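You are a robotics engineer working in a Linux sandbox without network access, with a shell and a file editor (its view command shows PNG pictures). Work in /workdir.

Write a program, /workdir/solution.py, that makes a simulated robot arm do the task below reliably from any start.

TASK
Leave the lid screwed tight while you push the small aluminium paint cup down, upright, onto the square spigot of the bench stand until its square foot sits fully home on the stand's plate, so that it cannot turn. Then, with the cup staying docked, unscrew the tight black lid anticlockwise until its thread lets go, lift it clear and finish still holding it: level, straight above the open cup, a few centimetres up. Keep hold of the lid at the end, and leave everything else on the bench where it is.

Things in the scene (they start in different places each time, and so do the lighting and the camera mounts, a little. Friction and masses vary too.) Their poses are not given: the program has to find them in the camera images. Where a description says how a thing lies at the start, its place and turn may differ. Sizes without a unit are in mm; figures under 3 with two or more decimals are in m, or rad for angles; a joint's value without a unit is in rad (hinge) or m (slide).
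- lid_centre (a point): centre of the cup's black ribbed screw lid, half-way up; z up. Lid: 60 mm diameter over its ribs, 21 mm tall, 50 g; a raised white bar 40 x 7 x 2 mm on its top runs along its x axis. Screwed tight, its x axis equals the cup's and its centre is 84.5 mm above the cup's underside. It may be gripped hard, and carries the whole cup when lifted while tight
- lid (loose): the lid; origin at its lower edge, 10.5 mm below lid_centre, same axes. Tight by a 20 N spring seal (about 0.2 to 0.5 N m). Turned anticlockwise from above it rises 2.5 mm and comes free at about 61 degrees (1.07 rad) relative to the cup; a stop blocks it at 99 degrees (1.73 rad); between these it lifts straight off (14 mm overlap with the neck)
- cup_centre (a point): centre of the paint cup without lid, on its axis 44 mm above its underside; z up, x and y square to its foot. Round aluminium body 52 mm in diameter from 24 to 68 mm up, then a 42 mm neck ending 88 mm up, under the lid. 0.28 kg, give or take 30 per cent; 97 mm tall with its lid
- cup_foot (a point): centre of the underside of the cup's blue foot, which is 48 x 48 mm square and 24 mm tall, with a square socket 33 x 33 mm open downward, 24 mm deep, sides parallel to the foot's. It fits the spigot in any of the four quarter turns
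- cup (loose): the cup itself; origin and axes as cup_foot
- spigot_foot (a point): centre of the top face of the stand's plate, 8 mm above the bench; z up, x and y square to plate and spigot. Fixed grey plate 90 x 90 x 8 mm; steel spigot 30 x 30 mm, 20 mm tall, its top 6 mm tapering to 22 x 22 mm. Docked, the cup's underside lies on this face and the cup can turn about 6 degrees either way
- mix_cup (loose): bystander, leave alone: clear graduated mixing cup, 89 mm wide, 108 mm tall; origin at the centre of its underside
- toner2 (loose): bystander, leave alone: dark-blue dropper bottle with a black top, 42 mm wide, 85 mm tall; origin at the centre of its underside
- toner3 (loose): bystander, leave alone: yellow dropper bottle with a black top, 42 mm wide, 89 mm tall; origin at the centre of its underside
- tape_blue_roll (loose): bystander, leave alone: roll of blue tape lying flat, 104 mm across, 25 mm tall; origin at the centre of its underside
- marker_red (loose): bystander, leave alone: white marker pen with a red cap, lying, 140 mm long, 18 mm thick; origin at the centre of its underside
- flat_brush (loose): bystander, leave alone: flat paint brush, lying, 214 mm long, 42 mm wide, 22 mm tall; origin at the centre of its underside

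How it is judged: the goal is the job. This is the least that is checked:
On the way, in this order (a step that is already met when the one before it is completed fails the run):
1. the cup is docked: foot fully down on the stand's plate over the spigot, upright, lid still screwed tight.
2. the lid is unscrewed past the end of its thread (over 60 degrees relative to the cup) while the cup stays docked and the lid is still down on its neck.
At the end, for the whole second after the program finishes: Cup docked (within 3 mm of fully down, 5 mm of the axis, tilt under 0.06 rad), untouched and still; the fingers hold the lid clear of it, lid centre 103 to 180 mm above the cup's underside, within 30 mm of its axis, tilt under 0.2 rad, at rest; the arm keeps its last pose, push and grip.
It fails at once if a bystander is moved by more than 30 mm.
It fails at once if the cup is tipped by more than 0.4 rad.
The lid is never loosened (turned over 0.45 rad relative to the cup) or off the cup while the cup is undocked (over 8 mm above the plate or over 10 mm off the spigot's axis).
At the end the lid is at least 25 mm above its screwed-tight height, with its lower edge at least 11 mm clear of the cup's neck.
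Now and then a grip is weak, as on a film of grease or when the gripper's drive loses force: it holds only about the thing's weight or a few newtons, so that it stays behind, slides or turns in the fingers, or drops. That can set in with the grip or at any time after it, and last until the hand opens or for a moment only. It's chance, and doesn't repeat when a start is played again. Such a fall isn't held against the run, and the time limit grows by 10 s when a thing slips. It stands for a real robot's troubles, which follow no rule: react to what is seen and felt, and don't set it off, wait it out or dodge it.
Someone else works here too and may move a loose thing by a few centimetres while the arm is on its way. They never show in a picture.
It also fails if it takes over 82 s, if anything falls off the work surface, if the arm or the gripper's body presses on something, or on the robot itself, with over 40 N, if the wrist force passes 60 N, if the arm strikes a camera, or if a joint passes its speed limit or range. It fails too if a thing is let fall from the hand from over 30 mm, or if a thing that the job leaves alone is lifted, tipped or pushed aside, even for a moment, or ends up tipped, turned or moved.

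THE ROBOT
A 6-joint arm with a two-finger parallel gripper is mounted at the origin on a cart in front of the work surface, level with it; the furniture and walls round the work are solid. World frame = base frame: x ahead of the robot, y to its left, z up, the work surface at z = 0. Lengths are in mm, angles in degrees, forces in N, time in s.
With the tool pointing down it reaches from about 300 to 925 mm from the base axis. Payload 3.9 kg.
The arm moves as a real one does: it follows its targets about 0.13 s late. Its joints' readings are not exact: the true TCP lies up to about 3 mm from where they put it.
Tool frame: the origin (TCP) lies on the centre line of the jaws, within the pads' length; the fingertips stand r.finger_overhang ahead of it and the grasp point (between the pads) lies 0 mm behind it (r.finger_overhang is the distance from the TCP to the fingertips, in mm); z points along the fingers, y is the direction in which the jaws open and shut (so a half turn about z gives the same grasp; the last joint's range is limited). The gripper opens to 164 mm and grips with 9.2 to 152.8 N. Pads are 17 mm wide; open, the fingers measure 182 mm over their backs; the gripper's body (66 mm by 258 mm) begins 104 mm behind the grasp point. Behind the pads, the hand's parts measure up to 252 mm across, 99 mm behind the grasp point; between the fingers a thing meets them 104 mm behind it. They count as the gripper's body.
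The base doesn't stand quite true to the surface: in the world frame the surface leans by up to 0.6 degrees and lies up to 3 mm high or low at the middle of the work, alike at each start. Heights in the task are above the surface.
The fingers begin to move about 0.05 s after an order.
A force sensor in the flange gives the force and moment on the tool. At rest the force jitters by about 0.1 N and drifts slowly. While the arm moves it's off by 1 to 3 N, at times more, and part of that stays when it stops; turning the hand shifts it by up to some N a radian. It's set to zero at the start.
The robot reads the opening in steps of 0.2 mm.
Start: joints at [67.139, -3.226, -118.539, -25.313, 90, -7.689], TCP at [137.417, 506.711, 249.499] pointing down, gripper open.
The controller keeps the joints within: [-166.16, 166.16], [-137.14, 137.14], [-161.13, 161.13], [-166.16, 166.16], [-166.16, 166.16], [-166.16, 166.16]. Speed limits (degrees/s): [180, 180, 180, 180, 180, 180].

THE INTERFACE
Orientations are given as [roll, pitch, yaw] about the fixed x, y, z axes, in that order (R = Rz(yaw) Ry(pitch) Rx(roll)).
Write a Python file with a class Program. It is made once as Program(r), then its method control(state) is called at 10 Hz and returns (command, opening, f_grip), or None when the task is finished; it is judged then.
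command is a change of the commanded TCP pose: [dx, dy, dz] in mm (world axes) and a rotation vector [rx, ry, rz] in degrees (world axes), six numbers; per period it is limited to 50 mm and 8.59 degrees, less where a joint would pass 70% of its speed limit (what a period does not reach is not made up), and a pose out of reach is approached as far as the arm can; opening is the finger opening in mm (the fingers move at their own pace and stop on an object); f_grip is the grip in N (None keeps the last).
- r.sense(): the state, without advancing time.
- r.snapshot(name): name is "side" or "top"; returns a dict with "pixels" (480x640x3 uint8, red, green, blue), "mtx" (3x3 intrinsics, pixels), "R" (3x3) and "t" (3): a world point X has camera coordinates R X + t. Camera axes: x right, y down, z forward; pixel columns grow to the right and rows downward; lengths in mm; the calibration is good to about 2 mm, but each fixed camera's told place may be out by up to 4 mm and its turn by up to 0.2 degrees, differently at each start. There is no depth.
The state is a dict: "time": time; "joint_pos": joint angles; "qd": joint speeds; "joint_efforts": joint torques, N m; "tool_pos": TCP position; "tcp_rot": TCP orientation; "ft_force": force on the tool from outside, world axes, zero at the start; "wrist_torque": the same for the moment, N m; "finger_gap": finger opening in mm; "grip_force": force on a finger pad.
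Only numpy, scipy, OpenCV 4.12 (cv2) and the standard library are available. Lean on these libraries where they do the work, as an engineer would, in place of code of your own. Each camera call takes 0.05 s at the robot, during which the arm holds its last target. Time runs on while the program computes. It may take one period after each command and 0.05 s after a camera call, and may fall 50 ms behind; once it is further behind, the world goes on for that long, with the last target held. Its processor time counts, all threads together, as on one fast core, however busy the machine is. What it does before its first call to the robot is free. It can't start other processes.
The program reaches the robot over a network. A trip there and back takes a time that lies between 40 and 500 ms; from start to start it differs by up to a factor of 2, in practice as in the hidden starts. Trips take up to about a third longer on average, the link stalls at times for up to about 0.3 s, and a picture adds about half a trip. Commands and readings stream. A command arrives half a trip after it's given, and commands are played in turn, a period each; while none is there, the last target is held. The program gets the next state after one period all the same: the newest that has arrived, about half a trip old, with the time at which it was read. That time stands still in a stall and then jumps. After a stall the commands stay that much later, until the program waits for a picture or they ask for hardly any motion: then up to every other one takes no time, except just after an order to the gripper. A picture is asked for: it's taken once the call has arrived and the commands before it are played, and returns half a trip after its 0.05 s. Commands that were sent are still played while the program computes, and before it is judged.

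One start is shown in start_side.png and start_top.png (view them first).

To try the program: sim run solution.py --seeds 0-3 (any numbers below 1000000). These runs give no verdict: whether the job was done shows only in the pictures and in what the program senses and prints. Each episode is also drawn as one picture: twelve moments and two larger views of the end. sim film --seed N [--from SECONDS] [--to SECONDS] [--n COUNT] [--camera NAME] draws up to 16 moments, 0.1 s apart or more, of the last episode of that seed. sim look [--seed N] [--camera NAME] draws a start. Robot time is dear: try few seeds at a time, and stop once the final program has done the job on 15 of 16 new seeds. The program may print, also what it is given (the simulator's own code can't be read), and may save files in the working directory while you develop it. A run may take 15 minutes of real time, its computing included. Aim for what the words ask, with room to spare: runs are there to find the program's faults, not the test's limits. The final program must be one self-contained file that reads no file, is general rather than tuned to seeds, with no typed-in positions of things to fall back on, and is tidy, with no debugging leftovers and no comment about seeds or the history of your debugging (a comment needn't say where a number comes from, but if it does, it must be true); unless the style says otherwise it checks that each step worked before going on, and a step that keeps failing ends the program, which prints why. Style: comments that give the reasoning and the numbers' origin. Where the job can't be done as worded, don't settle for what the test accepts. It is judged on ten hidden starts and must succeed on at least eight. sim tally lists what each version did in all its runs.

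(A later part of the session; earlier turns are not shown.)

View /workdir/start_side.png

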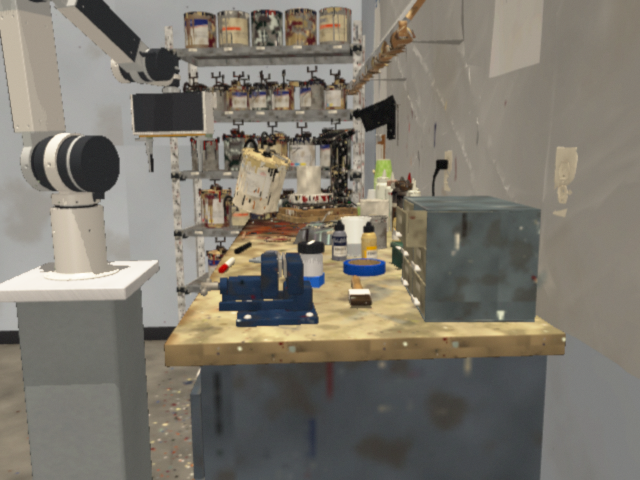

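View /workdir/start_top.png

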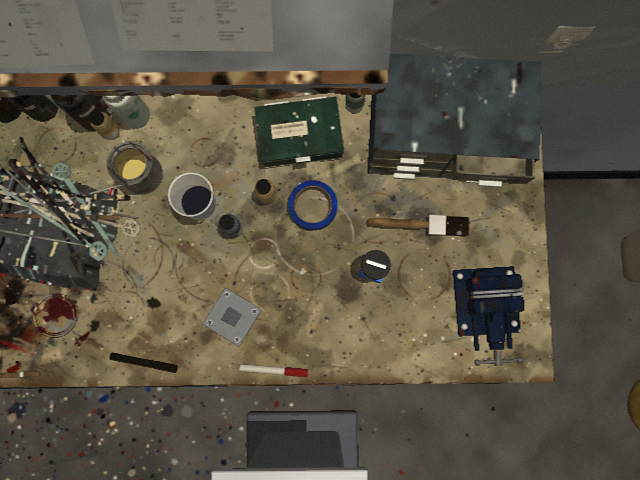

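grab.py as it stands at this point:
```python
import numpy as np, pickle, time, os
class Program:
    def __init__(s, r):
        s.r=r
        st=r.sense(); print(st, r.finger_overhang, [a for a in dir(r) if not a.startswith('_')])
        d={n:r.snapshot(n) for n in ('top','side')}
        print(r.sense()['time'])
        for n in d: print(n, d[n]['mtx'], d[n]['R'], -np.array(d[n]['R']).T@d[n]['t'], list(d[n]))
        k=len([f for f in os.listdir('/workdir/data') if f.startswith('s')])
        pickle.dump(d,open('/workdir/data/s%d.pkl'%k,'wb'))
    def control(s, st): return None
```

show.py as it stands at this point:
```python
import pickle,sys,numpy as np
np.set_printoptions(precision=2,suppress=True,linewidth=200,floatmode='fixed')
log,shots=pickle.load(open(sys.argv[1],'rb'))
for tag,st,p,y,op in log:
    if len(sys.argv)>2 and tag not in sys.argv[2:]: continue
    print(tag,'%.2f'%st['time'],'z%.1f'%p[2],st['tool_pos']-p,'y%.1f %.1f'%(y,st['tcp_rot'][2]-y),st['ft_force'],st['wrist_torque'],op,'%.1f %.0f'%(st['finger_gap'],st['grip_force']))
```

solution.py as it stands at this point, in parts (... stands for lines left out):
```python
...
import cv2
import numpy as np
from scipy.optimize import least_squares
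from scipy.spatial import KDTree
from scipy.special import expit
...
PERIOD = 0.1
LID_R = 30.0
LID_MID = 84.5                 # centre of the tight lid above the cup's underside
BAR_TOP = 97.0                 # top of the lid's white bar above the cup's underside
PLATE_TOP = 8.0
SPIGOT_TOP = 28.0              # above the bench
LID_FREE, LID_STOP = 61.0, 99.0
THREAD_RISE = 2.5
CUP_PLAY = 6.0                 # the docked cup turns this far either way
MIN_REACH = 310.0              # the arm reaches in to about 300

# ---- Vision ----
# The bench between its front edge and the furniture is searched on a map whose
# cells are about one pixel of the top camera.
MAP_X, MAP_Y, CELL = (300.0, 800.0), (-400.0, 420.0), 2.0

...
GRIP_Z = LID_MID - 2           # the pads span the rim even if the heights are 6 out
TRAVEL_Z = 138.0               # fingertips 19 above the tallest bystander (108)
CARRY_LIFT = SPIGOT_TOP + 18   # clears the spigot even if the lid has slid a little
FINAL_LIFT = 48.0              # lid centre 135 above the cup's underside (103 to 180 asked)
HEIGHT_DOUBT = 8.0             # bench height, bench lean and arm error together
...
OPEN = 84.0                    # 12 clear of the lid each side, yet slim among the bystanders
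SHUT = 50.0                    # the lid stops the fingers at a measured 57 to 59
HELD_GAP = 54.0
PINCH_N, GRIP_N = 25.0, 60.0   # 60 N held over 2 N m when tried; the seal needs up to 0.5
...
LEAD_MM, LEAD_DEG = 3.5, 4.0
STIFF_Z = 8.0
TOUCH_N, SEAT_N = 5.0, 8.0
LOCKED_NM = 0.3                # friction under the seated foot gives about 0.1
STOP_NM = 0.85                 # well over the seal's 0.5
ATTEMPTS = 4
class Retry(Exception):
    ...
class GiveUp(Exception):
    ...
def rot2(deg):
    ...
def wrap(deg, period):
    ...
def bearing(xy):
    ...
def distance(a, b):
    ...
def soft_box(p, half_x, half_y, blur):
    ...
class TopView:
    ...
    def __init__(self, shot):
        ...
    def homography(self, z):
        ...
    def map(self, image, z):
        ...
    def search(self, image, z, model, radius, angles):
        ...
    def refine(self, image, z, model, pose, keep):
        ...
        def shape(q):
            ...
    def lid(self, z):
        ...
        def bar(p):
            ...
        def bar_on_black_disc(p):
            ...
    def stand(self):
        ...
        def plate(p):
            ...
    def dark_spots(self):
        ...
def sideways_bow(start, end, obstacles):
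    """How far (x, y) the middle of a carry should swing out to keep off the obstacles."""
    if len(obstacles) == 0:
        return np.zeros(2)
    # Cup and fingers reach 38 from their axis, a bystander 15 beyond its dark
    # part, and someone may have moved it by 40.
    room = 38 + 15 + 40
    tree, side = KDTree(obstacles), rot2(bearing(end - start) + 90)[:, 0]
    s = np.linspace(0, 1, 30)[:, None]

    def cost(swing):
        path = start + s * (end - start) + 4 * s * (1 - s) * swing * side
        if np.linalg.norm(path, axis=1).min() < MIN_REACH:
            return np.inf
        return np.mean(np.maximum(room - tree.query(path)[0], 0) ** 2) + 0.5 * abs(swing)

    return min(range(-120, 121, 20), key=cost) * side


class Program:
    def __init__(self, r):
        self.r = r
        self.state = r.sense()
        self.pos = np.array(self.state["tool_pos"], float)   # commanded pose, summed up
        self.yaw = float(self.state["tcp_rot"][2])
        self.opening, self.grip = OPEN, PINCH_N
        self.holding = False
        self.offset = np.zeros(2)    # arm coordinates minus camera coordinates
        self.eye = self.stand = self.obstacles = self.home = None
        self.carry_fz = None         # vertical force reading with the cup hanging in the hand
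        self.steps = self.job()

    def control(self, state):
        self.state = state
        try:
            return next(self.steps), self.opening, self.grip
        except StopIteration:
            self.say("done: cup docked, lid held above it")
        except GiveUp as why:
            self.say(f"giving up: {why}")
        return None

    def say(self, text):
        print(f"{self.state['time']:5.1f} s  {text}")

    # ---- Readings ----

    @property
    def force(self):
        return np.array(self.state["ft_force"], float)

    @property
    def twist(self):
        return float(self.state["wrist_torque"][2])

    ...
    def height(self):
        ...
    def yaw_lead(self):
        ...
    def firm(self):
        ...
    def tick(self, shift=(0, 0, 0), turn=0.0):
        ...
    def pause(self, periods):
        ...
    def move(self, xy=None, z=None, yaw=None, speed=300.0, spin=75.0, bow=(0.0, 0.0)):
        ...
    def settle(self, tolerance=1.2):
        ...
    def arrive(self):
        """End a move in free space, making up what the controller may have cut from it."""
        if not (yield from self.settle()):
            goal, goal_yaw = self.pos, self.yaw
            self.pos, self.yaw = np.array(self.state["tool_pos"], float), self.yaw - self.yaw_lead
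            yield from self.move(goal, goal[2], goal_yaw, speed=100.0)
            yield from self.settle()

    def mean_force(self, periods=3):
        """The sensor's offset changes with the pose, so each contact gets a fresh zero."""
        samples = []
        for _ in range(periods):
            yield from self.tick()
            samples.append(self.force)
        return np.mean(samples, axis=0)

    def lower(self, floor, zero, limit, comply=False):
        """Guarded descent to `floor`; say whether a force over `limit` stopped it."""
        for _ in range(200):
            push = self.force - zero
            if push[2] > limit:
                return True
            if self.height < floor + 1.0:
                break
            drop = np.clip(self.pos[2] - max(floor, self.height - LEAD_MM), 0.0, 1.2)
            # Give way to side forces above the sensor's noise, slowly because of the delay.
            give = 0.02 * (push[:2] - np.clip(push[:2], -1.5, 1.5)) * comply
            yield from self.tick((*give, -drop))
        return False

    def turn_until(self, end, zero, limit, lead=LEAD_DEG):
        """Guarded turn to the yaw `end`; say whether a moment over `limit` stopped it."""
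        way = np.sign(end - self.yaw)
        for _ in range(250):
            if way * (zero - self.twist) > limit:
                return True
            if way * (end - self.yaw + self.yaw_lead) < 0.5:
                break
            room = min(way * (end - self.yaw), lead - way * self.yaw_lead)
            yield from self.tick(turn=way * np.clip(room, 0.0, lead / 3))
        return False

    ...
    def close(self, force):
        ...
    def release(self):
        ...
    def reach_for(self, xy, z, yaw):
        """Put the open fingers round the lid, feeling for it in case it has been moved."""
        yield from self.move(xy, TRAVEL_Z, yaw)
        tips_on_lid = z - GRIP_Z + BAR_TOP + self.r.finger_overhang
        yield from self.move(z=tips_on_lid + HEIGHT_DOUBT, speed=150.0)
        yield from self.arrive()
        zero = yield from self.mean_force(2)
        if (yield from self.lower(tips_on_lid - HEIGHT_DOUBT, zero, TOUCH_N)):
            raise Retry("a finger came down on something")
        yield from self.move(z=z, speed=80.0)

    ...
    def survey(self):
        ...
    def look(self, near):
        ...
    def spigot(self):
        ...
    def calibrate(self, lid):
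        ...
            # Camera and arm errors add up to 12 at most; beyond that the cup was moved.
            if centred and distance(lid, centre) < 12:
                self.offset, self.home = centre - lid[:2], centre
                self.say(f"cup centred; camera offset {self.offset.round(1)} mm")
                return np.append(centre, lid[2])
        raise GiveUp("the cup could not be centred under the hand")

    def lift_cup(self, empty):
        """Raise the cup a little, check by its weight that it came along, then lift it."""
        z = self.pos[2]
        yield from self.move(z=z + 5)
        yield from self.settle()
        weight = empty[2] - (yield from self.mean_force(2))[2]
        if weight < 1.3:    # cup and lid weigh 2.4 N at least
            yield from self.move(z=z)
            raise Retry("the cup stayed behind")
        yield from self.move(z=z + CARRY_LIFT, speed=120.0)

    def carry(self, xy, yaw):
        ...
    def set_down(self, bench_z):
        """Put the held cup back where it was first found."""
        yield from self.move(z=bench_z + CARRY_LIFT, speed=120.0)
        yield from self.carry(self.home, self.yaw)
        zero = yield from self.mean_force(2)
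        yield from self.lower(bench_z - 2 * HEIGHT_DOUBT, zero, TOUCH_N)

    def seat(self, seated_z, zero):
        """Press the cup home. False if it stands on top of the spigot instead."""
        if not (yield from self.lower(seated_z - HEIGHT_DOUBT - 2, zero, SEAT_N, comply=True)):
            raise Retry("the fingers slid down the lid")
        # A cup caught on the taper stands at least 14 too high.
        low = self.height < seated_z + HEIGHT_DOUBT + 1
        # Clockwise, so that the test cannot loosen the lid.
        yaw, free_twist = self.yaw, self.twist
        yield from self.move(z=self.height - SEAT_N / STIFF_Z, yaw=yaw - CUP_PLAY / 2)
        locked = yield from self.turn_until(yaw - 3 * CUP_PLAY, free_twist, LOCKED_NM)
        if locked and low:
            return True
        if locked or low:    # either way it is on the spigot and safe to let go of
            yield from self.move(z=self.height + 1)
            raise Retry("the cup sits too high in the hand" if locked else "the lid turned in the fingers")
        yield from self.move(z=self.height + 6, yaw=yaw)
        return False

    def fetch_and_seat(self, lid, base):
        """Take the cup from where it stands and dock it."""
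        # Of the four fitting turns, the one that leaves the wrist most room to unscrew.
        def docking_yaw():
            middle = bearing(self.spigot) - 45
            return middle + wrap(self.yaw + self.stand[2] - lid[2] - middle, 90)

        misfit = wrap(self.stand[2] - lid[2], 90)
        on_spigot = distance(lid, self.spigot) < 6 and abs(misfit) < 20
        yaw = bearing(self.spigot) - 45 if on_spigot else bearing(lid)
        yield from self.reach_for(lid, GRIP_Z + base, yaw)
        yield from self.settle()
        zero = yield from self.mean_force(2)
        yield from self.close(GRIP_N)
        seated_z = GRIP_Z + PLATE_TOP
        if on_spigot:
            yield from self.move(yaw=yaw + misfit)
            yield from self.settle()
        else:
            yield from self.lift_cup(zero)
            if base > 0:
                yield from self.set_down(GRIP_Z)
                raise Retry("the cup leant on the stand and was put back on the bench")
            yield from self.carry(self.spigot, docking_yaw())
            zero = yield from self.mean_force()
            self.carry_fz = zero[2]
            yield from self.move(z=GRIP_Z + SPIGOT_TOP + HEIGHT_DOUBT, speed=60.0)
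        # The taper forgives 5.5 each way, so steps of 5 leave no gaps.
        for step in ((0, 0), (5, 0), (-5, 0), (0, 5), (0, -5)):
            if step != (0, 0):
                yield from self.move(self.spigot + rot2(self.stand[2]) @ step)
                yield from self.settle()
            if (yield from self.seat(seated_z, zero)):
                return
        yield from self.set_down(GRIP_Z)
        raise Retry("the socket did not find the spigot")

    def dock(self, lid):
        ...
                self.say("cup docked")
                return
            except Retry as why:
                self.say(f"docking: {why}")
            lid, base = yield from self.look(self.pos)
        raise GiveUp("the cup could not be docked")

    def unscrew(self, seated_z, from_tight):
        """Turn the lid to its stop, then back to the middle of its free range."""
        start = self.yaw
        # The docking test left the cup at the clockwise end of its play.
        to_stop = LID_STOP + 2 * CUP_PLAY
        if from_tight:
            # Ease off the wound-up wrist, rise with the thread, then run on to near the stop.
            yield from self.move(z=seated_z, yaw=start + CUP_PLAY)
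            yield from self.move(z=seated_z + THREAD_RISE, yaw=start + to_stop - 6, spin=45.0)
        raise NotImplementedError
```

```bash
cd /workdir; python - <<'E'
s=open('solution.py').read()
def rep(a,b,n=1):
    global s
    assert s.count(a)>=1,a
    s=s.replace(a,b)
s=s[:s.index("    def unscrew(")]
s+='''    def unscrew(self, from_tight):
        """Turn the lid until its stop is felt, then back to the middle of its free range."""
        start, z = self.yaw - self.yaw_lead, self.height - 0.5
        # The docking test leaves the cup at the clockwise end of its play.
        stop = start + 2 * CUP_PLAY + LID_STOP
        if from_tight:
            # Rise with the thread, then run on to a little short of the stop.
            yield from self.move(z=z + THREAD_RISE, yaw=start + 2 * CUP_PLAY + LID_FREE, spin=45.0)
            yield from self.move(yaw=stop - 8)
        # After a slip the stop can be anywhere, and the long way needs a brisker search.
        lead = LEAD_DEG if from_tight else 2.5 * LEAD_DEG
        if not (yield from self.turn_until(stop + 14, STOP_NM, lead)):
            raise Retry("the lid turned in the fingers")
        yield from self.move(yaw=self.yaw - self.yaw_lead - (LID_STOP - LID_FREE) / 2)

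    def lift_lid(self):
        """Lift the lid off; False, with the lid down again, if the cup comes along."""
        z = self.pos[2]
        yield from self.move(z=z + 5)    # the cup stays docked even if it follows this far
        yield from self.settle()
        if (yield from self.mean_wrench())[2] < self.loaded_fz + 1.0:    # the cup weighs 2 N or more
            yield from self.move(z=z)
            return False
        yield from self.move(z=z + FINAL_LIFT, speed=80.0)
        yield from self.arrive()
        yield from self.pause(4)
        if not self.firm:
            yield from self.move(z=z + FINAL_LIFT / 2, speed=80.0)
            yield from self.lower(z, TOUCH_N)
            raise Retry("the grip went weak, so the lid was put back")
        return True

    def regrip_lid(self, look):
        """Take a fresh grip on the lid of the docked cup, with the wrist wound back."""
        yaw = bearing(self.spigot) - 45
        if look:
            lid, _ = yield from self.look(self.spigot)
            if distance(lid, self.spigot) > 12:
                raise GiveUp("the lid has fallen off the cup")
            yield from self.reach_for(lid, self.seated[2] + THREAD_RISE, yaw)
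        else:
            yield from self.release()
            yield from self.move(self.seated, self.seated[2] + THREAD_RISE / 2, yaw)
        yield from self.settle()
        yield from self.tare()
        self.loaded_fz = self.zero[2] - CUP_N
        yield from self.close(GRIP_N)

    def open_cup(self):
        free = False
        for attempt in range(ATTEMPTS):
            try:
                if attempt:
                    yield from self.regrip_lid(look=free)
                if not free:
                    yield from self.unscrew(from_tight=attempt == 0)
                    self.say("lid unscrewed")
                    free = True
                free = yield from self.lift_lid()
                if free:
                    return
                raise Retry("the cup came up with the lid")
            except Retry as why:
                self.say(f"opening: {why}")
        raise GiveUp("the lid could not be taken off")

    def job(self):
        lid = yield from self.survey()
        lid = yield from self.calibrate(lid)
        yield from self.dock(lid)
        yield from self.open_cup()
'''
rep('''        self.carry_fz = None         # vertical force reading with the cup hanging in the hand
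''','''        self.zero = np.zeros(4)      # the wrench reading that stands for no contact
        self.loaded_fz = None        # vertical reading with the whole cup hanging in the hand
        self.seated = None           # TCP position at which the cup went home
''')
rep('''    def force(self):
        return np.array(self.state["ft_force"], float)

    @property
    def twist(self):
        return float(self.state["wrist_torque"][2])
''','''    def wrench(self):
        """Force on the tool and moment about the vertical."""
        return np.append(self.state["ft_force"], self.state["wrist_torque"][2])
''')
rep('''    def mean_force(self, periods=3):
        """The sensor's offset changes with the pose, so each contact gets a fresh zero."""
        samples = []
        for _ in range(periods):
            yield from self.tick()
            samples.append(self.force)
        return np.mean(samples, axis=0)

    def lower(self, floor, zero, limit''','''    def mean_wrench(self):
        samples = []
        for _ in range(3):
            yield from self.tick()
            samples.append(self.wrench)
        return np.mean(samples, axis=0)

    def tare(self):
        """The sensor's offset changes with the pose, so each contact gets a fresh zero."""
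        self.zero = yield from self.mean_wrench()

    def lower(self, floor, limit''')
rep("push = self.force - zero","push = self.wrench - self.zero")
rep("def turn_until(self, end, zero, limit","def turn_until(self, end, limit")
rep("way * (zero - self.twist) > limit","way * (self.zero - self.wrench)[3] > limit")
rep("zero = yield from self.mean_force(2)","yield from self.tare()")
rep("zero = yield from self.mean_force()\n            self.carry_fz = zero[2]","yield from self.tare()\n            self.loaded_fz = self.zero[2]")
rep(", zero, ",", ")
rep("def lift_cup(self, empty)","def lift_cup(self)")
rep("empty[2] - (yield from self.mean_force(2))[2]","self.zero[2] - (yield from self.mean_wrench())[2]")
rep("self.lift_cup(zero)","self.lift_cup()")
rep("def seat(self, seated_z, zero):\n        \"\"\"Press the cup home. False if it stands on top of the spigot instead.\"\"\"\n","def seat(self):\n        \"\"\"Press the cup home. False if it stands on top of the spigot instead.\"\"\"\n        seated_z = GRIP_Z + PLATE_TOP\n")
rep("        seated_z = GRIP_Z + PLATE_TOP\n        if on_spigot:\n","        if on_spigot:\n            self.loaded_fz = self.zero[2] - CUP_N\n")
rep("self.seat(seated_z, zero)","self.seat()")
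rep("yaw, free_twist = self.yaw, self.twist","yaw = self.yaw")
rep("free_twist, LOCKED_NM","LOCKED_NM")
rep("        if locked and low:\n","        if locked and low:\n            self.seated = np.append(self.pos[:2], self.height)\n")
rep("MIN_REACH = 310.0 ","CUP_N = 3.2                    # nominal weight of cup and lid\nMIN_REACH = 310.0 ")
rep('''        yield from self.reach_for(lid, GRIP_Z + base, yaw)
        yield from self.settle()
        yield from self.tare()
''','''        yield from self.reach_for(lid, GRIP_Z + base, yaw)
''')
rep('''            yield from self.move(self.seated, self.seated[2] + THREAD_RISE / 2, yaw)
        yield from self.settle()
        yield from self.tare()
''','''            yield from self.move(self.seated, self.seated[2] + THREAD_RISE / 2, yaw)
            yield from self.settle()
            yield from self.tare()
''')
open('solution.py','w').write(s)
E
cat > dbg_tail.py <<'E'

import pickle, os, sys
_P=Program
class Program(_P):
    def __init__(s,r):
        s.log=[]; s.shots=[]
        class R:
            finger_overhang=r.finger_overhang
            def sense(_): return r.sense()
            def snapshot(_,n):
                d=r.snapshot(n); s.shots.append(d); return d
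        _P.__init__(s,R())
    def stack(s):
        g=s.steps;n=[]
        while g is not None and hasattr(g,'gi_code'):
            n.append(g.gi_code.co_name); g=g.gi_yieldfrom
        return n[1:-1]
    def look(s,near):
        o=yield from _P.look(s,near); print('   look',round(s.state['time'],1),o[0].round(1),o[1]); return o
    def survey(s):
        o=yield from _P.survey(s); print('   survey',o.round(1),s.stand.round(1)); return o
    def inject(s,out): return out
    def control(s,st):
        out=_P.control(s,st)
        s.log.append(('/'.join(s.stack()),st,s.pos.copy(),s.yaw,s.opening))
        if out is None:
            k=len([f for f in os.listdir('/workdir/data') if f.startswith('r')])
            pickle.dump((s.log,s.shots),open('/workdir/data/r%d.pkl'%k,'wb')); print('   log r%d'%k, 'seated',None if s.seated is None else (s.seated-[*s.spigot,0]).round(1))
            return None
        return s.inject(out)
E
cat > show.py <<'E'
import pickle,sys,numpy as np
np.set_printoptions(precision=1,suppress=True,linewidth=200,floatmode='fixed')
log,shots=pickle.load(open('data/%s.pkl'%sys.argv[1],'rb'))
last=None
for tag,st,p,y,op in log:
    if len(sys.argv)>2:
        if not float(sys.argv[2])<=st['time']<=float(sys.argv[3]): continue
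    elif tag==last: continue
    last=tag
    print('%.1f'%st['time'],'/'.join(tag.split('/')[-2:]),'z%.1f'%p[2],st['tool_pos']-p,'y%.1f %.1f'%(y,(st['tcp_rot'][2]-y+180)%360-180),st['ft_force'],'%.2f'%st['wrist_torque'][2],'%.1f %.0f'%(st['finger_gap'],st['grip_force']))
E
cat solution.py dbg_tail.py > dbg.py; sim run dbg.py --seeds 1-3; python show.py r0
```

```text
seed 1: ran (52.84 s)
  peaks (forces smoothed over 0.04 s; joint_speed as a share of its limit): {'wrist_N': 18.7, 'joint_speed': 0.42}
  printed:
       survey [ 508.  -227.1  153.4] [505.9 210.1  82.8]
       look 4.2 [ 508.  -227.1  153.4] 0.0
       look 17.4 [ 504.5 -221.7  154.7] 0.0
     17.4 s  cup centred; camera offset [ 3.5 -5.4] mm
     40.8 s  cup docked
     48.2 s  lid unscrewed
     51.1 s  done: cup docked, lid held above it
       log r2 seated [ 0.   0.1 87.8]
seed 2: ran (42.61 s)
  peaks (forces smoothed over 0.04 s; joint_speed as a share of its limit): {'wrist_N': 17.25, 'joint_speed': 0.41}
  printed:
       survey [533.5  75.1 150.1] [ 449.3 -230.3   54.2]
       look 3.0 [533.5  75.1 150.1] 0.0
       look 14.4 [535.9  76.2 150.1] 0.0
     14.4 s  cup centred; camera offset [-2.4 -1.1] mm
     31.8 s  cup docked
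     38.3 s  lid unscrewed
     41.0 s  done: cup docked, lid held above it
       log r0 seated [ 0.   0.  93.1]
seed 3: ran (44.01 s)
  peaks (forces smoothed over 0.04 s; joint_speed as a share of its limit): {'wrist_N': 17.9, 'joint_speed': 0.41}
  printed:
       survey [ 545.9 -193.5  100.6] [558.6   4.5  62.7]
       look 4.1 [ 545.8 -193.6  100.6] 0.0
       look 16.1 [ 545.4 -196.4  101.4] 0.0
     16.1 s  cup centred; camera offset [0.4 2.9] mm
     33.7 s  cup docked
     40.0 s  lid unscrewed
     42.5 s  done: cup docked, lid held above it
       log r1 seated [ 0.   0.  89.4]
seed 1 drawn, picture: /workdir/pics/film_16_1.png
seed 2 drawn, picture: /workdir/pics/film_16_2.png
seed 3 drawn, picture: /workdir/pics/film_16_3.png
3 run
0.0 look/move z248.4 [-1.1  1.8  0.4] y74.6 0.3 [0.0 0.0 0.0] 0.00 164.1 0
3.0 look/pause z138.0 [-14.2  21.5   5.4] y8.0 3.1 [-1.9 -2.1 -0.1] -0.04 84.0 0
3.0 reach_for/move z138.0 [-8.8 11.7  3.2] y7.3 2.4 [-1.7 -2.4  0.2] -0.03 84.0 0
5.6 arrive/settle z116.0 [-0.1 -0.4 22.5] y-82.0 0.5 [-3.9  0.7  1.3] -0.02 84.0 0
6.0 tare/mean_wrench z116.0 [0.1 0.3 1.2] y-82.0 -0.0 [-3.9  1.3 -0.1] -0.02 84.0 0
6.3 reach_for/lower z114.8 [0.3 0.4 2.0] y-82.0 0.0 [-3.4  0.8  0.1] -0.02 84.0 0
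9.0 reach_for/move z97.3 [0.2 0.4 3.7] y-82.0 0.0 [-3.8  0.5  0.1] -0.02 84.0 0
9.4 calibrate/close z82.5 [ 0.4  0.4 16.3] y-82.0 -0.0 [-3.5  1.3  1.5] -0.01 84.0 0
9.9 close/pause z82.5 [0.1 0.4 0.6] y-82.0 0.0 [-2.6  1.3  0.5] -0.01 57.1 18
10.1 release/pause z82.5 [0.2 0.4 0.6] y-82.0 0.0 [-4.5  0.6  0.3] -0.00 56.9 25
10.4 calibrate/move z82.5 [0.2 0.4 0.6] y-81.2 -0.8 [-4.3  0.8  0.1] -0.00 57.3 1
12.2 calibrate/close z82.5 [0.2 0.4 0.7] y8.0 -9.2 [-1.3 -1.7  0.6] -0.02 84.0 0
12.7 close/pause z82.5 [0.3 0.3 0.7] y8.0 -0.1 [-0.7 -1.5  0.2] -0.06 58.4 26
12.9 release/pause z82.5 [0.2 0.3 0.6] y8.0 -0.0 [-1.7 -1.7  0.6] -0.05 58.4 25
13.2 look/move z88.3 [ 0.3  0.3 -5.1] y8.0 -0.0 [-2.1 -1.5  0.3] -0.03 59.2 0
14.3 look/pause z138.0 [73.6 11.0  0.7] y8.0 0.0 [-0.1 -0.8 -0.8] -0.02 84.0 0
14.4 reach_for/move z138.0 [37.7  5.9  0.9] y8.0 0.0 [-2.2 -2.0 -0.3] -0.03 84.0 0
15.7 arrive/settle z116.0 [-5.1 -1.1 22.0] y8.0 -0.0 [ 0.2 -1.3  1.4] -0.03 84.0 0
16.2 tare/mean_wrench z116.0 [0.3 0.4 0.9] y8.0 0.0 [-1.9 -1.4  0.6] -0.03 84.0 0
16.5 reach_for/lower z114.8 [0.2 0.4 1.9] y8.0 0.0 [-1.5 -1.4  0.4] -0.03 84.0 0
19.3 reach_for/move z97.3 [0.1 0.4 3.7] y8.0 0.0 [-2.2 -0.8  0.4] -0.03 84.0 0
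19.7 fetch_and_seat/close z82.5 [ 0.4  0.3 16.3] y8.0 -0.0 [-1.9 -1.8  1.1] -0.02 84.0 0
20.2 close/pause z82.5 [0.2 0.3 0.7] y8.0 -0.0 [-2.3 -1.4 -0.0] -0.03 57.9 60
20.4 lift_cup/move z83.8 [ 0.2  0.3 -0.6] y8.0 -0.0 [-2.9 -1.6  0.3] -0.04 57.7 60
20.7 lift_cup/settle z87.5 [ 0.2  0.3 -4.3] y8.0 -0.0 [-2.8 -1.4  0.7] -0.03 57.7 60
21.1 lift_cup/mean_wrench z87.5 [-0.4  0.3 -0.2] y8.0 0.0 [-1.9 -1.0 -3.5] -0.03 57.7 60
21.4 lift_cup/move z90.5 [ 0.0  0.4 -2.6] y8.0 0.0 [-2.0 -1.4 -4.0] -0.03 57.7 60
22.0 carry/move z128.5 [  0.6   1.9 -25.7] y7.5 0.5 [-1.4 -1.9 -4.1] -0.03 57.7 60
24.4 arrive/settle z128.5 [ 5.1 19.5  0.8] y-87.9 5.9 [-4.5  0.1 -3.3] -0.02 57.7 60
24.8 tare/mean_wrench z128.5 [0.1 0.7 0.6] y-87.9 0.1 [-4.1  1.1 -3.4] -0.02 57.7 60
25.1 fetch_and_seat/move z125.9 [0.1 0.4 3.2] y-87.9 0.0 [-3.5  1.4 -3.3] -0.01 57.7 60
25.4 seat/lower z118.5 [ 0.2  0.4 10.4] y-87.9 0.0 [-3.9  1.3 -3.0] -0.03 57.7 60
30.1 seat/move z90.7 [ 0.7 -0.0  2.8] y-88.7 0.8 [-5.5  1.9  5.2] -0.01 57.7 60
30.4 seat/turn_until z92.5 [ 1.8 -0.8  0.5] y-91.9 4.0 [-7.8  3.8 17.3] -0.01 57.7 60
31.8 unscrew/move z92.5 [0.7 0.4 0.7] y-102.7 2.8 [-3.1  2.5  5.7] 0.38 57.7 60
35.1 unscrew/turn_until z95.1 [0.1 0.3 0.5] y3.1 -16.8 [-3.1 -1.1  3.1] -0.11 57.7 60
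37.8 unscrew/move z95.1 [0.3 0.4 0.6] y20.5 0.0 [ 1.3 -1.1  3.0] -0.93 57.7 60
38.3 lift_lid/move z96.4 [ 0.3  0.4 -0.6] y1.5 18.3 [ 0.5 -0.9  2.7] -0.24 57.7 60
38.6 lift_lid/settle z100.1 [ 0.3  0.4 -4.3] y1.5 3.6 [-1.6 -1.3  3.4] 0.01 57.7 60
39.0 lift_lid/mean_wrench z100.1 [-0.1  0.7 -0.3] y1.5 0.1 [-2.1 -1.2 -0.7] -0.04 57.7 60
39.3 lift_lid/move z101.6 [ 0.1  0.6 -1.1] y1.5 0.0 [-2.4 -1.1 -0.9] -0.03 57.7 60
40.2 arrive/settle z143.1 [  0.3   0.4 -17.6] y1.5 0.0 [-1.9 -1.7 -0.6] -0.03 57.7 60
40.6 lift_lid/pause z143.1 [0.3 0.3 0.1] y1.5 -0.0 [-2.5 -1.0 -0.5] -0.04 57.7 60
41.0  z143.1 [0.1 0.4 0.6] y1.5 -0.0 [-2.3 -0.9 -1.3] -0.03 57.7 60
```

View /workdir/pics/film_16_1.png

```bash
cd /workdir; python show.py r2; python show.py r2 36.5 48.8
```

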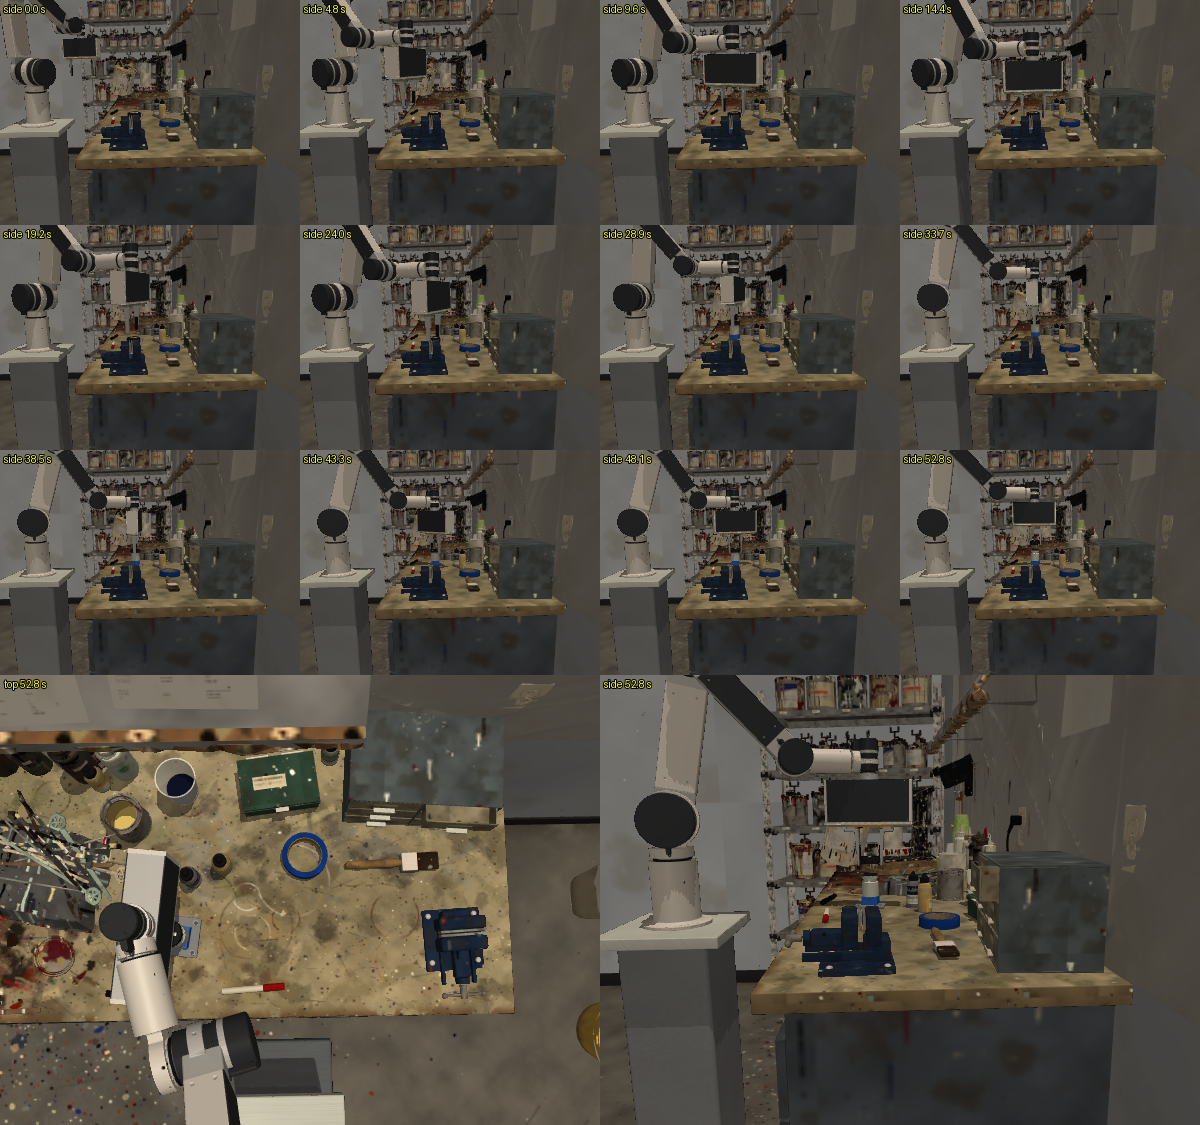

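```text
0.0 look/move z248.7 [-0.6  1.5  0.2] y74.6 0.2 [0.0 0.0 0.0] 0.00 164.1 0
4.1 look/pause z138.0 [-14.8  37.7   6.3] y-24.1 5.3 [-7.0  1.8 -0.2] -0.05 84.0 0
4.2 reach_for/move z138.0 [-10.9  25.1   4.2] y-24.9 4.2 [-8.2  1.3 -0.3] -0.06 84.0 0
6.9 arrive/settle z116.0 [-5.0  1.7 22.9] y-114.1 4.2 [-6.7  9.8 -0.3] -0.19 84.0 0
7.5 tare/mean_wrench z116.0 [0.2 0.3 0.9] y-114.1 -0.0 [-6.2  9.7 -0.3] -0.18 84.0 0
7.8 reach_for/lower z114.8 [0.3 0.3 2.0] y-114.1 0.0 [-6.0  9.6  0.4] -0.18 84.0 0
11.5 reach_for/move z97.3 [0.2 0.4 3.6] y-114.1 -0.0 [-5.3  9.3  0.2] -0.17 84.0 0
11.9 calibrate/close z82.5 [ 0.2  0.4 18.2] y-114.1 -0.0 [-5.5  9.3  0.3] -0.17 84.0 0
12.6 close/pause z82.5 [0.3 0.3 0.8] y-114.1 0.0 [-5.6  9.6  1.0] -0.18 56.4 25
12.8 release/pause z82.5 [0.3 0.3 0.8] y-114.1 0.0 [-5.3  9.8  0.8] -0.18 56.4 25
13.1 calibrate/move z82.5 [0.3 0.3 0.8] y-113.3 -0.8 [-5.4  9.6  1.5] -0.17 56.4 25
14.9 calibrate/close z82.5 [0.0 0.5 0.4] y-24.1 -17.6 [-9.1  3.6  0.4] -0.10 84.0 0
15.6 close/pause z82.5 [-0.0  0.4  0.5] y-24.1 -0.0 [-8.2  1.7 -0.4] -0.08 58.2 25
15.8 release/pause z82.5 [0.0 0.4 0.5] y-24.1 -0.0 [-8.2  2.1 -0.3] -0.09 58.2 25
16.1 look/move z88.3 [ 0.1  0.4 -5.3] y-24.1 0.0 [-8.5  2.0 -0.2] -0.08 58.2 25
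17.3 look/pause z138.0 [ 89.4 -39.2   0.6] y-24.1 0.0 [-7.0  0.8 -1.1] -0.04 84.0 0
17.4 reach_for/move z138.0 [ 62.7 -27.3   0.9] y-24.1 0.0 [-7.5  1.4 -0.1] -0.05 84.0 0
19.0 arrive/settle z116.0 [-22.4   9.6  22.9] y-24.1 -0.0 [-7.2  1.3 -0.2] -0.05 84.0 0
19.6 tare/mean_wrench z116.0 [0.2 0.3 1.0] y-24.1 0.0 [-8.3  1.6  0.4] -0.06 84.0 0
19.9 reach_for/lower z114.8 [0.2 0.4 2.0] y-24.1 0.0 [-8.4  1.8  0.5] -0.06 84.0 0
23.6 reach_for/move z97.3 [0.1 0.4 3.4] y-24.1 -0.0 [-8.1  2.3  0.5] -0.05 84.0 0
24.0 fetch_and_seat/close z82.5 [ 0.2  0.4 18.1] y-24.1 0.0 [-7.6  2.2  0.5] -0.06 84.0 0
24.7 close/pause z82.5 [0.2 0.4 0.7] y-24.1 0.0 [-8.0  2.2  0.9] -0.05 57.7 60
24.9 lift_cup/move z83.8 [ 0.2  0.3 -0.6] y-24.1 0.0 [-8.5  2.5  0.8] -0.06 57.7 60
25.2 lift_cup/settle z87.5 [ 0.2  0.3 -4.3] y-24.1 0.0 [-8.6  2.5  1.3] -0.05 57.7 60
25.7 lift_cup/mean_wrench z87.5 [-0.5  0.7 -0.7] y-24.1 0.0 [-7.7  1.8 -3.2] -0.06 57.7 60
26.0 lift_cup/move z90.5 [ 0.0  0.5 -2.6] y-24.1 -0.0 [-7.8  1.9 -3.6] -0.07 57.7 60
26.6 carry/move z128.5 [ -0.1  -0.7 -37.7] y-24.0 -0.0 [-7.9  2.2 -5.2] -0.06 57.7 60
29.9 arrive/settle z128.5 [  0.1 -27.4   0.7] y-6.0 -1.2 [-7.1  1.0 -3.3] -0.04 57.7 60
30.4 tare/mean_wrench z128.5 [ 0.1 -0.1  0.6] y-6.0 -0.0 [-6.3  0.9 -3.3] -0.03 57.7 60
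30.7 fetch_and_seat/move z125.9 [0.2 0.3 3.2] y-6.0 -0.0 [-6.7  0.8 -3.5] -0.04 57.7 60
31.0 seat/lower z118.5 [ 0.2  0.4 10.6] y-6.0 0.0 [-6.8  0.8 -3.8] -0.02 57.7 60
38.6 seat/move z85.2 [0.8 0.6 2.7] y-6.8 0.8 [-8.6  3.6  6.5] -0.03 57.7 60
38.9 seat/turn_until z86.9 [1.8 0.7 0.6] y-10.0 4.0 [-12.1   0.9  17.3] -0.05 57.7 60
40.8 unscrew/move z87.0 [0.5 1.3 0.8] y-20.5 3.1 [-10.8   7.1  11.4] 0.31 57.7 60
44.1 unscrew/turn_until z89.8 [0.0 0.9 0.3] y85.6 -24.9 [-0.2  2.4  6.0] -0.10 57.7 60
47.7 unscrew/move z89.8 [0.2 0.9 0.4] y103.8 -1.1 [3.6 6.2 6.3] -1.07 57.7 60
48.2 lift_lid/move z91.1 [ 0.2  0.9 -0.9] y83.8 21.6 [4.4 6.1 6.4] -1.62 57.7 60
48.5 lift_lid/settle z94.8 [ 0.2  0.7 -4.6] y83.8 9.5 [1.3 2.0 5.9] 0.02 57.7 60
49.0 lift_lid/mean_wrench z94.8 [-0.6  0.2 -0.8] y83.8 0.1 [ 0.7  1.2 -0.1] -0.02 57.7 60
49.3 lift_lid/move z96.2 [ 0.0  0.3 -1.1] y83.8 0.0 [ 0.9  1.4 -0.9] -0.00 57.7 60
50.2 arrive/settle z137.8 [  0.2   0.3 -27.4] y83.8 -0.0 [ 1.0  0.3 -1.2] -0.02 57.7 60
50.7 lift_lid/pause z137.8 [ 0.3  0.3 -0.0] y83.8 -0.0 [ 0.9  0.2 -0.1] -0.01 57.7 60
51.1  z137.8 [0.1 0.3 0.5] y83.8 -0.0 [ 1.1  0.8 -0.5] -0.02 57.7 60
36.5 seat/lower z93.6 [0.1 0.5 3.5] y-6.0 0.0 [-7.0  2.2 -3.0] -0.02 57.7 60
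36.6 seat/lower z93.1 [0.1 0.5 3.5] y-6.0 0.0 [-6.7  2.0 -3.1] -0.02 57.7 60
36.7 seat/lower z92.7 [0.2 0.4 3.5] y-6.0 -0.0 [-6.8  1.9 -2.7] -0.02 57.7 60
36.8 seat/lower z92.4 [0.2 0.5 3.5] y-6.0 0.0 [-6.9  2.1 -2.7] -0.02 57.7 60
36.9 seat/lower z91.8 [0.1 0.4 3.5] y-6.0 -0.0 [-7.1  2.3 -2.4] -0.02 57.7 60
37.0 seat/lower z91.2 [0.1 0.4 3.5] y-6.0 -0.0 [-6.8  2.0 -2.6] -0.03 57.7 60
37.1 seat/lower z90.8 [0.2 0.4 3.5] y-6.0 0.0 [-6.9  2.3 -2.8] -0.02 57.7 60
37.2 seat/lower z90.3 [0.2 0.4 3.5] y-6.0 0.0 [-6.6  2.3 -2.7] -0.03 57.7 60
37.3 seat/lower z89.9 [0.2 0.4 3.5] y-6.0 0.0 [-6.6  2.8 -2.8] -0.01 57.7 60
37.4 seat/lower z89.5 [0.2 0.4 3.5] y-6.0 0.0 [-6.8  2.6 -2.7] -0.02 57.7 60
37.5 seat/lower z88.9 [0.1 0.4 3.5] y-6.0 0.0 [-6.7  2.6 -2.9] -0.02 57.7 60
37.6 seat/lower z88.5 [0.2 0.4 3.5] y-6.0 0.0 [-6.5  2.7 -2.8] -0.01 57.7 60
37.7 seat/lower z88.0 [0.2 0.4 3.5] y-6.0 0.0 [-6.7  2.5 -2.8] -0.03 57.7 60
37.8 seat/lower z87.4 [0.2 0.3 3.5] y-6.0 0.0 [-6.7  2.8 -2.7] -0.02 57.7 60
37.9 seat/lower z87.0 [0.1 0.3 3.5] y-6.0 0.0 [-6.9  3.0 -2.6] -0.01 57.7 60
38.0 seat/lower z86.6 [0.2 0.3 3.5] y-6.0 0.0 [-6.7  2.7 -2.7] -0.01 57.7 60
38.1 seat/lower z86.1 [0.2 0.3 3.5] y-6.0 0.0 [-6.9  2.8 -2.5] -0.01 57.7 60
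38.2 seat/lower z85.6 [0.2 0.3 3.5] y-6.0 -0.0 [-6.4  2.8 -2.9] -0.01 57.7 60
38.3 seat/lower z85.1 [0.2 0.3 3.5] y-6.0 0.0 [-6.5  2.7 -2.6] -0.02 57.7 60
38.4 seat/lower z84.8 [0.2 0.3 3.5] y-6.0 0.0 [-6.1  2.4 -1.4] -0.02 57.7 60
38.5 seat/lower z84.6 [0.6 0.4 3.5] y-6.0 0.0 [-7.0  2.9  1.9] -0.03 57.7 60
38.6 seat/move z85.2 [0.8 0.6 2.7] y-6.8 0.8 [-8.6  3.6  6.5] -0.03 57.7 60
38.7 seat/move z86.3 [1.2 0.7 1.5] y-8.2 2.2 [-9.9  1.7 11.2] -0.03 57.7 60
38.8 seat/move z86.9 [1.6 0.6 0.8] y-9.0 3.0 [-10.5   1.0  14.2] -0.04 57.7 60
38.9 seat/turn_until z86.9 [1.8 0.7 0.6] y-10.0 4.0 [-12.1   0.9  17.3] -0.05 57.7 60
39.0 seat/turn_until z86.9 [1.9 0.6 0.5] y-10.0 4.0 [-12.0   0.7  18.4] -0.05 57.7 60
39.1 seat/turn_until z86.9 [1.9 0.7 0.4] y-10.2 4.0 [-12.6   0.7  18.3] 0.02 57.7 60
39.2 seat/turn_until z86.9 [1.9 0.7 0.4] y-10.7 4.0 [-12.8   1.0  18.2] 0.13 57.7 60
39.3 seat/turn_until z86.9 [1.5 0.5 0.8] y-11.9 4.0 [-5.5  3.3 11.0] 0.08 57.7 60
39.4 seat/turn_until z86.9 [1.2 0.4 0.9] y-13.0 4.0 [-5.1  4.8  7.9] 0.08 57.7 60
39.5 seat/turn_until z86.9 [1.0 0.5 0.9] y-13.7 4.0 [-5.1  5.2  8.3] 0.10 57.7 60
39.6 seat/turn_until z86.9 [1.0 0.5 1.0] y-13.9 4.0 [-5.2  5.1  8.4] 0.12 57.7 60
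39.7 seat/turn_until z86.9 [1.0 0.5 0.9] y-14.2 4.0 [-5.9  5.3  8.6] 0.10 57.7 60
39.8 seat/turn_until z86.9 [0.9 0.6 0.9] y-14.8 4.0 [-6.7  5.5  8.6] 0.12 57.7 60
39.9 seat/turn_until z86.9 [0.9 0.6 0.9] y-14.9 4.0 [-7.0  5.4  8.8] 0.12 57.7 60
40.0 seat/turn_until z86.9 [0.8 0.7 0.9] y-16.2 3.5 [-7.6  5.3  9.7] 0.14 57.7 60
40.1 seat/turn_until z86.9 [0.7 0.9 0.9] y-17.4 4.0 [-8.8  6.0 10.2] 0.15 57.7 60
40.2 seat/turn_until z86.9 [0.7 1.0 0.9] y-17.8 4.0 [-9.0  6.0 10.5] 0.16 57.7 60
40.3 seat/turn_until z86.9 [0.7 1.0 0.9] y-18.1 4.0 [-9.7  6.0 10.4] 0.15 57.7 60
40.4 seat/turn_until z86.9 [0.6 1.1 0.9] y-18.5 4.0 [-9.6  6.4 11.0] 0.16 57.7 60
40.5 seat/turn_until z86.9 [0.6 1.1 0.8] y-19.0 4.0 [-9.2  6.1 10.2] 0.10 57.7 60
40.6 seat/turn_until z86.9 [0.6 1.1 0.8] y-19.8 4.0 [-9.7  6.4 11.1] 0.17 57.7 60
40.7 seat/turn_until z86.9 [0.6 1.3 0.9] y-20.8 4.0 [-10.8   6.6  10.9] 0.24 57.7 60
40.8 unscrew/move z87.0 [0.5 1.3 0.8] y-20.5 3.1 [-10.8   7.1  11.4] 0.31 57.7 60
40.9 unscrew/move z87.0 [0.4 1.5 0.8] y-19.5 1.6 [-11.2   7.2  11.9] 0.30 57.7 60
41.0 unscrew/move z87.0 [0.4 1.5 0.7] y-18.0 -0.2 [-10.7   7.5  11.3] 0.30 57.7 60
41.1 unscrew/move z87.1 [0.4 1.5 0.6] y-15.9 -2.8 [-10.4   7.6  11.1] 0.42 57.7 60
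41.2 unscrew/move z87.2 [0.4 1.6 0.5] y-13.4 -6.0 [-10.7   7.6  11.1] 0.66 57.7 60
41.3 unscrew/move z87.3 [0.4 1.6 0.5] y-10.5 -9.7 [-10.9   7.4  11.2] 0.84 57.7 60
41.4 unscrew/move z87.4 [0.4 1.6 0.3] y-7.2 -13.0 [-10.6   7.0  10.8] 0.74 57.7 60
41.5 unscrew/move z87.6 [0.4 1.5 0.2] y-3.6 -16.0 [-10.3   7.0  10.3] 0.30 57.7 60
41.6 unscrew/move z87.7 [0.3 1.5 0.0] y0.3 -18.9 [-10.1   6.8   9.1] 0.06 57.7 60
41.7 unscrew/move z87.9 [ 0.3  1.4 -0.1] y4.4 -20.7 [-7.9  4.6  8.1] -0.07 57.7 60
41.8 unscrew/move z88.0 [ 0.3  1.1 -0.3] y8.7 -22.8 [-7.7  3.8  6.8] -0.07 57.7 60
41.9 unscrew/move z88.2 [ 0.3  0.7 -0.5] y13.0 -24.3 [-7.1  2.2  7.1] -0.08 57.7 60
42.0 unscrew/move z88.3 [ 0.2  0.8 -0.5] y17.4 -25.6 [-6.6  5.2  5.9] -0.15 57.7 60
42.1 unscrew/move z88.5 [ 0.1  1.1 -0.6] y21.8 -26.5 [-7.2  5.4  6.9] -0.17 57.7 60
42.2 unscrew/move z88.7 [ 0.0  1.0 -0.7] y26.1 -26.7 [-5.9  2.9  5.9] -0.20 57.7 60
42.3 unscrew/move z88.8 [ 0.1  1.0 -0.7] y30.4 -27.3 [-4.2  3.1  5.6] -0.19 57.7 60
42.4 unscrew/move z89.0 [ 0.1  1.0 -0.7] y34.5 -26.8 [-4.8  2.3  5.6] -0.21 57.7 60
42.5 unscrew/move z89.1 [ 0.1  1.0 -0.6] y38.4 -26.4 [-4.2  3.0  6.2] -0.18 57.7 60
42.6 unscrew/move z89.3 [ 0.1  0.9 -0.6] y42.0 -26.4 [-3.6  2.4  5.6] -0.17 57.7 60
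42.7 unscrew/move z89.4 [ 0.1  0.9 -0.6] y45.3 -24.6 [-3.5  2.5  6.0] -0.15 57.7 60
42.8 unscrew/move z89.5 [ 0.1  1.0 -0.5] y48.2 -23.5 [-3.6  2.2  5.7] -0.14 57.7 60
42.9 unscrew/move z89.6 [ 0.1  1.0 -0.5] y50.7 -21.4 [-2.9  2.2  5.9] -0.17 57.7 60
43.0 unscrew/move z89.7 [ 0.1  1.0 -0.4] y52.8 -20.7 [-2.8  1.7  5.9] -0.14 57.7 60
43.1 unscrew/move z89.7 [ 0.0  1.0 -0.3] y54.3 -17.6 [-3.1  1.9  6.2] -0.11 57.7 60
43.2 unscrew/move z89.7 [ 0.1  1.0 -0.2] y55.3 -14.6 [-2.4  1.8  5.8] -0.11 57.7 60
43.3 unscrew/move z89.8 [ 0.0  0.9 -0.2] y55.6 -11.5 [-1.3  2.0  5.5] -0.11 57.7 60
43.4 unscrew/move z89.8 [ 0.1  0.9 -0.0] y57.3 -9.9 [-1.2  2.3  5.3] -0.10 57.7 60
43.5 unscrew/move z89.8 [0.0 0.9 0.0] y61.6 -11.6 [-1.1  1.9  5.1] -0.12 57.7 60
43.6 unscrew/move z89.8 [0.1 0.9 0.2] y67.4 -15.4 [-0.5  1.5  5.5] -0.09 57.7 60
43.7 unscrew/move z89.8 [0.0 0.9 0.2] y73.8 -20.1 [-0.5  1.9  5.2] -0.08 57.7 60
43.8 unscrew/move z89.8 [0.0 0.9 0.2] y79.7 -24.8 [-0.1  2.4  5.2] -0.08 57.7 60
43.9 unscrew/move z89.8 [0.0 0.9 0.2] y83.9 -28.4 [-0.8  1.6  5.5] -0.10 57.7 60
44.0 unscrew/move z89.8 [0.0 0.9 0.3] y85.6 -28.2 [-0.9  2.5  5.8] -0.09 57.7 60
44.1 unscrew/turn_until z89.8 [0.0 0.9 0.3] y85.6 -24.9 [-0.2  2.4  6.0] -0.10 57.7 60
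44.2 unscrew/turn_until z89.8 [0.0 0.9 0.3] y85.6 -19.8 [-0.2  2.5  5.6] -0.10 57.7 60
44.3 unscrew/turn_until z89.8 [0.0 0.9 0.3] y85.6 -13.3 [0.7 2.5 6.1] -0.07 57.7 60
44.4 unscrew/turn_until z89.8 [0.0 0.9 0.3] y85.6 -7.6 [2.0 2.8 6.0] -0.10 57.7 60
44.5 unscrew/turn_until z89.8 [0.0 0.9 0.3] y86.0 -4.0 [1.9 3.2 5.5] -0.07 57.7 60
44.6 unscrew/turn_until z89.8 [0.0 0.9 0.3] y87.4 -2.8 [1.8 3.8 5.7] -0.08 57.7 60
44.7 unscrew/turn_until z89.8 [0.1 0.9 0.3] y88.7 -3.4 [1.9 3.4 5.7] -0.09 57.7 60
44.8 unscrew/turn_until z89.8 [0.1 0.9 0.3] y89.5 -4.0 [1.7 3.4 5.7] -0.10 57.7 60
44.9 unscrew/turn_until z89.8 [0.1 0.9 0.3] y89.6 -4.0 [1.6 3.3 6.0] -0.10 57.7 60
45.0 unscrew/turn_until z89.8 [0.0 0.9 0.3] y89.6 -4.0 [1.5 3.4 5.6] -0.09 57.7 60
45.1 unscrew/turn_until z89.8 [0.1 0.9 0.3] y90.0 -4.0 [1.7 3.4 5.8] -0.09 57.7 60
45.2 unscrew/turn_until z89.8 [0.1 0.9 0.3] y91.0 -4.0 [1.5 3.7 6.1] -0.08 57.7 60
45.3 unscrew/turn_until z89.8 [0.0 0.9 0.3] y92.0 -4.0 [2.4 3.9 5.7] -0.11 57.7 60
45.4 unscrew/turn_until z89.8 [0.1 0.9 0.3] y93.0 -4.0 [2.5 3.9 6.1] -0.10 57.7 60
45.5 unscrew/turn_until z89.8 [0.0 0.9 0.3] y93.4 -4.0 [2.5 4.1 5.8] -0.11 57.7 60
45.6 unscrew/turn_until z89.8 [0.0 0.9 0.3] y93.6 -4.0 [2.0 4.1 5.5] -0.11 57.7 60
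45.7 unscrew/turn_until z89.8 [0.0 0.9 0.3] y94.0 -4.0 [2.1 3.4 5.8] -0.09 57.7 60
45.8 unscrew/turn_until z89.8 [0.0 0.9 0.3] y94.8 -4.0 [2.3 3.8 5.9] -0.10 57.7 60
45.9 unscrew/turn_until z89.8 [0.0 0.9 0.3] y95.8 -4.0 [1.8 4.3 6.4] -0.10 57.7 60
46.0 unscrew/turn_until z89.8 [0.1 0.9 0.3] y96.6 -4.0 [1.9 4.2 5.8] -0.09 57.7 60
46.1 unscrew/turn_until z89.8 [0.0 0.9 0.3] y97.2 -4.0 [1.7 4.5 5.7] -0.08 57.7 60
46.2 unscrew/turn_until z89.8 [0.0 0.9 0.3] y97.5 -4.0 [1.9 4.2 5.9] -0.10 57.7 60
46.3 unscrew/turn_until z89.8 [0.1 0.9 0.3] y97.9 -4.0 [2.2 4.2 6.6] -0.10 57.7 60
46.4 unscrew/turn_until z89.8 [-0.0  0.9  0.3] y98.6 -4.0 [1.9 4.1 5.9] -0.11 57.7 60
46.5 unscrew/turn_until z89.8 [0.0 0.9 0.3] y99.4 -4.0 [2.2 4.1 6.2] -0.10 57.7 60
46.6 unscrew/turn_until z89.8 [0.0 0.9 0.3] y100.3 -4.0 [2.3 3.7 5.8] -0.10 57.7 60
46.7 unscrew/turn_until z89.8 [0.0 0.9 0.3] y100.9 -4.0 [2.8 4.3 6.0] -0.10 57.7 60
46.8 unscrew/turn_until z89.8 [0.1 0.9 0.3] y101.3 -4.0 [3.0 4.4 5.7] -0.12 57.7 60
46.9 unscrew/turn_until z89.8 [0.1 0.9 0.3] y101.8 -4.0 [2.4 5.0 5.8] -0.15 57.7 60
47.0 unscrew/turn_until z89.8 [0.1 0.9 0.3] y102.4 -4.0 [2.6 5.3 5.5] -0.18 57.7 60
47.1 unscrew/turn_until z89.8 [0.1 0.9 0.4] y103.2 -4.0 [2.9 6.0 5.4] -0.23 57.7 60
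47.2 unscrew/turn_until z89.8 [0.2 0.9 0.4] y103.9 -4.0 [3.2 5.9 5.6] -0.26 57.7 60
47.3 unscrew/turn_until z89.8 [0.2 0.9 0.4] y104.5 -4.0 [2.8 6.0 5.9] -0.39 57.7 60
47.4 unscrew/turn_until z89.8 [0.2 0.9 0.4] y105.0 -4.0 [3.0 5.5 6.2] -0.51 57.7 60
47.5 unscrew/turn_until z89.8 [0.2 1.0 0.4] y105.6 -4.0 [3.1 5.8 6.4] -0.68 57.7 60
47.6 unscrew/turn_until z89.8 [0.2 0.9 0.4] y106.2 -4.0 [3.5 5.6 6.0] -0.87 57.7 60
47.7 unscrew/move z89.8 [0.2 0.9 0.4] y103.8 -1.1 [3.6 6.2 6.3] -1.07 57.7 60
47.8 unscrew/move z89.8 [0.2 1.0 0.4] y98.3 5.2 [3.8 6.2 6.3] -1.29 57.7 60
47.9 unscrew/move z89.8 [0.3 0.9 0.5] y91.7 12.5 [4.2 6.2 6.3] -1.49 57.7 60
48.0 unscrew/move z89.8 [0.2 0.9 0.4] y86.1 18.4 [4.1 6.4 6.5] -1.61 57.7 60
48.1 unscrew/move z89.8 [0.2 0.9 0.4] y83.8 21.3 [4.1 6.0 6.3] -1.76 57.7 60
48.2 lift_lid/move z91.1 [ 0.2  0.9 -0.9] y83.8 21.6 [4.4 6.1 6.4] -1.62 57.7 60
48.3 lift_lid/move z93.5 [ 0.3  0.9 -3.3] y83.8 20.3 [3.7 5.3 6.5] -0.67 57.7 60
48.4 lift_lid/move z94.8 [ 0.2  0.9 -4.6] y83.8 15.7 [2.3 4.5 5.1] -0.00 57.7 60
48.5 lift_lid/settle z94.8 [ 0.2  0.7 -4.6] y83.8 9.5 [1.3 2.0 5.9] 0.02 57.7 60
48.6 lift_lid/settle z94.8 [ 0.2  0.4 -4.7] y83.8 4.6 [0.5 1.6 5.4] 0.04 57.7 60
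48.7 lift_lid/settle z94.8 [ 0.1  0.5 -4.6] y83.8 1.3 [2.0 2.9 4.2] 0.05 57.7 60
```

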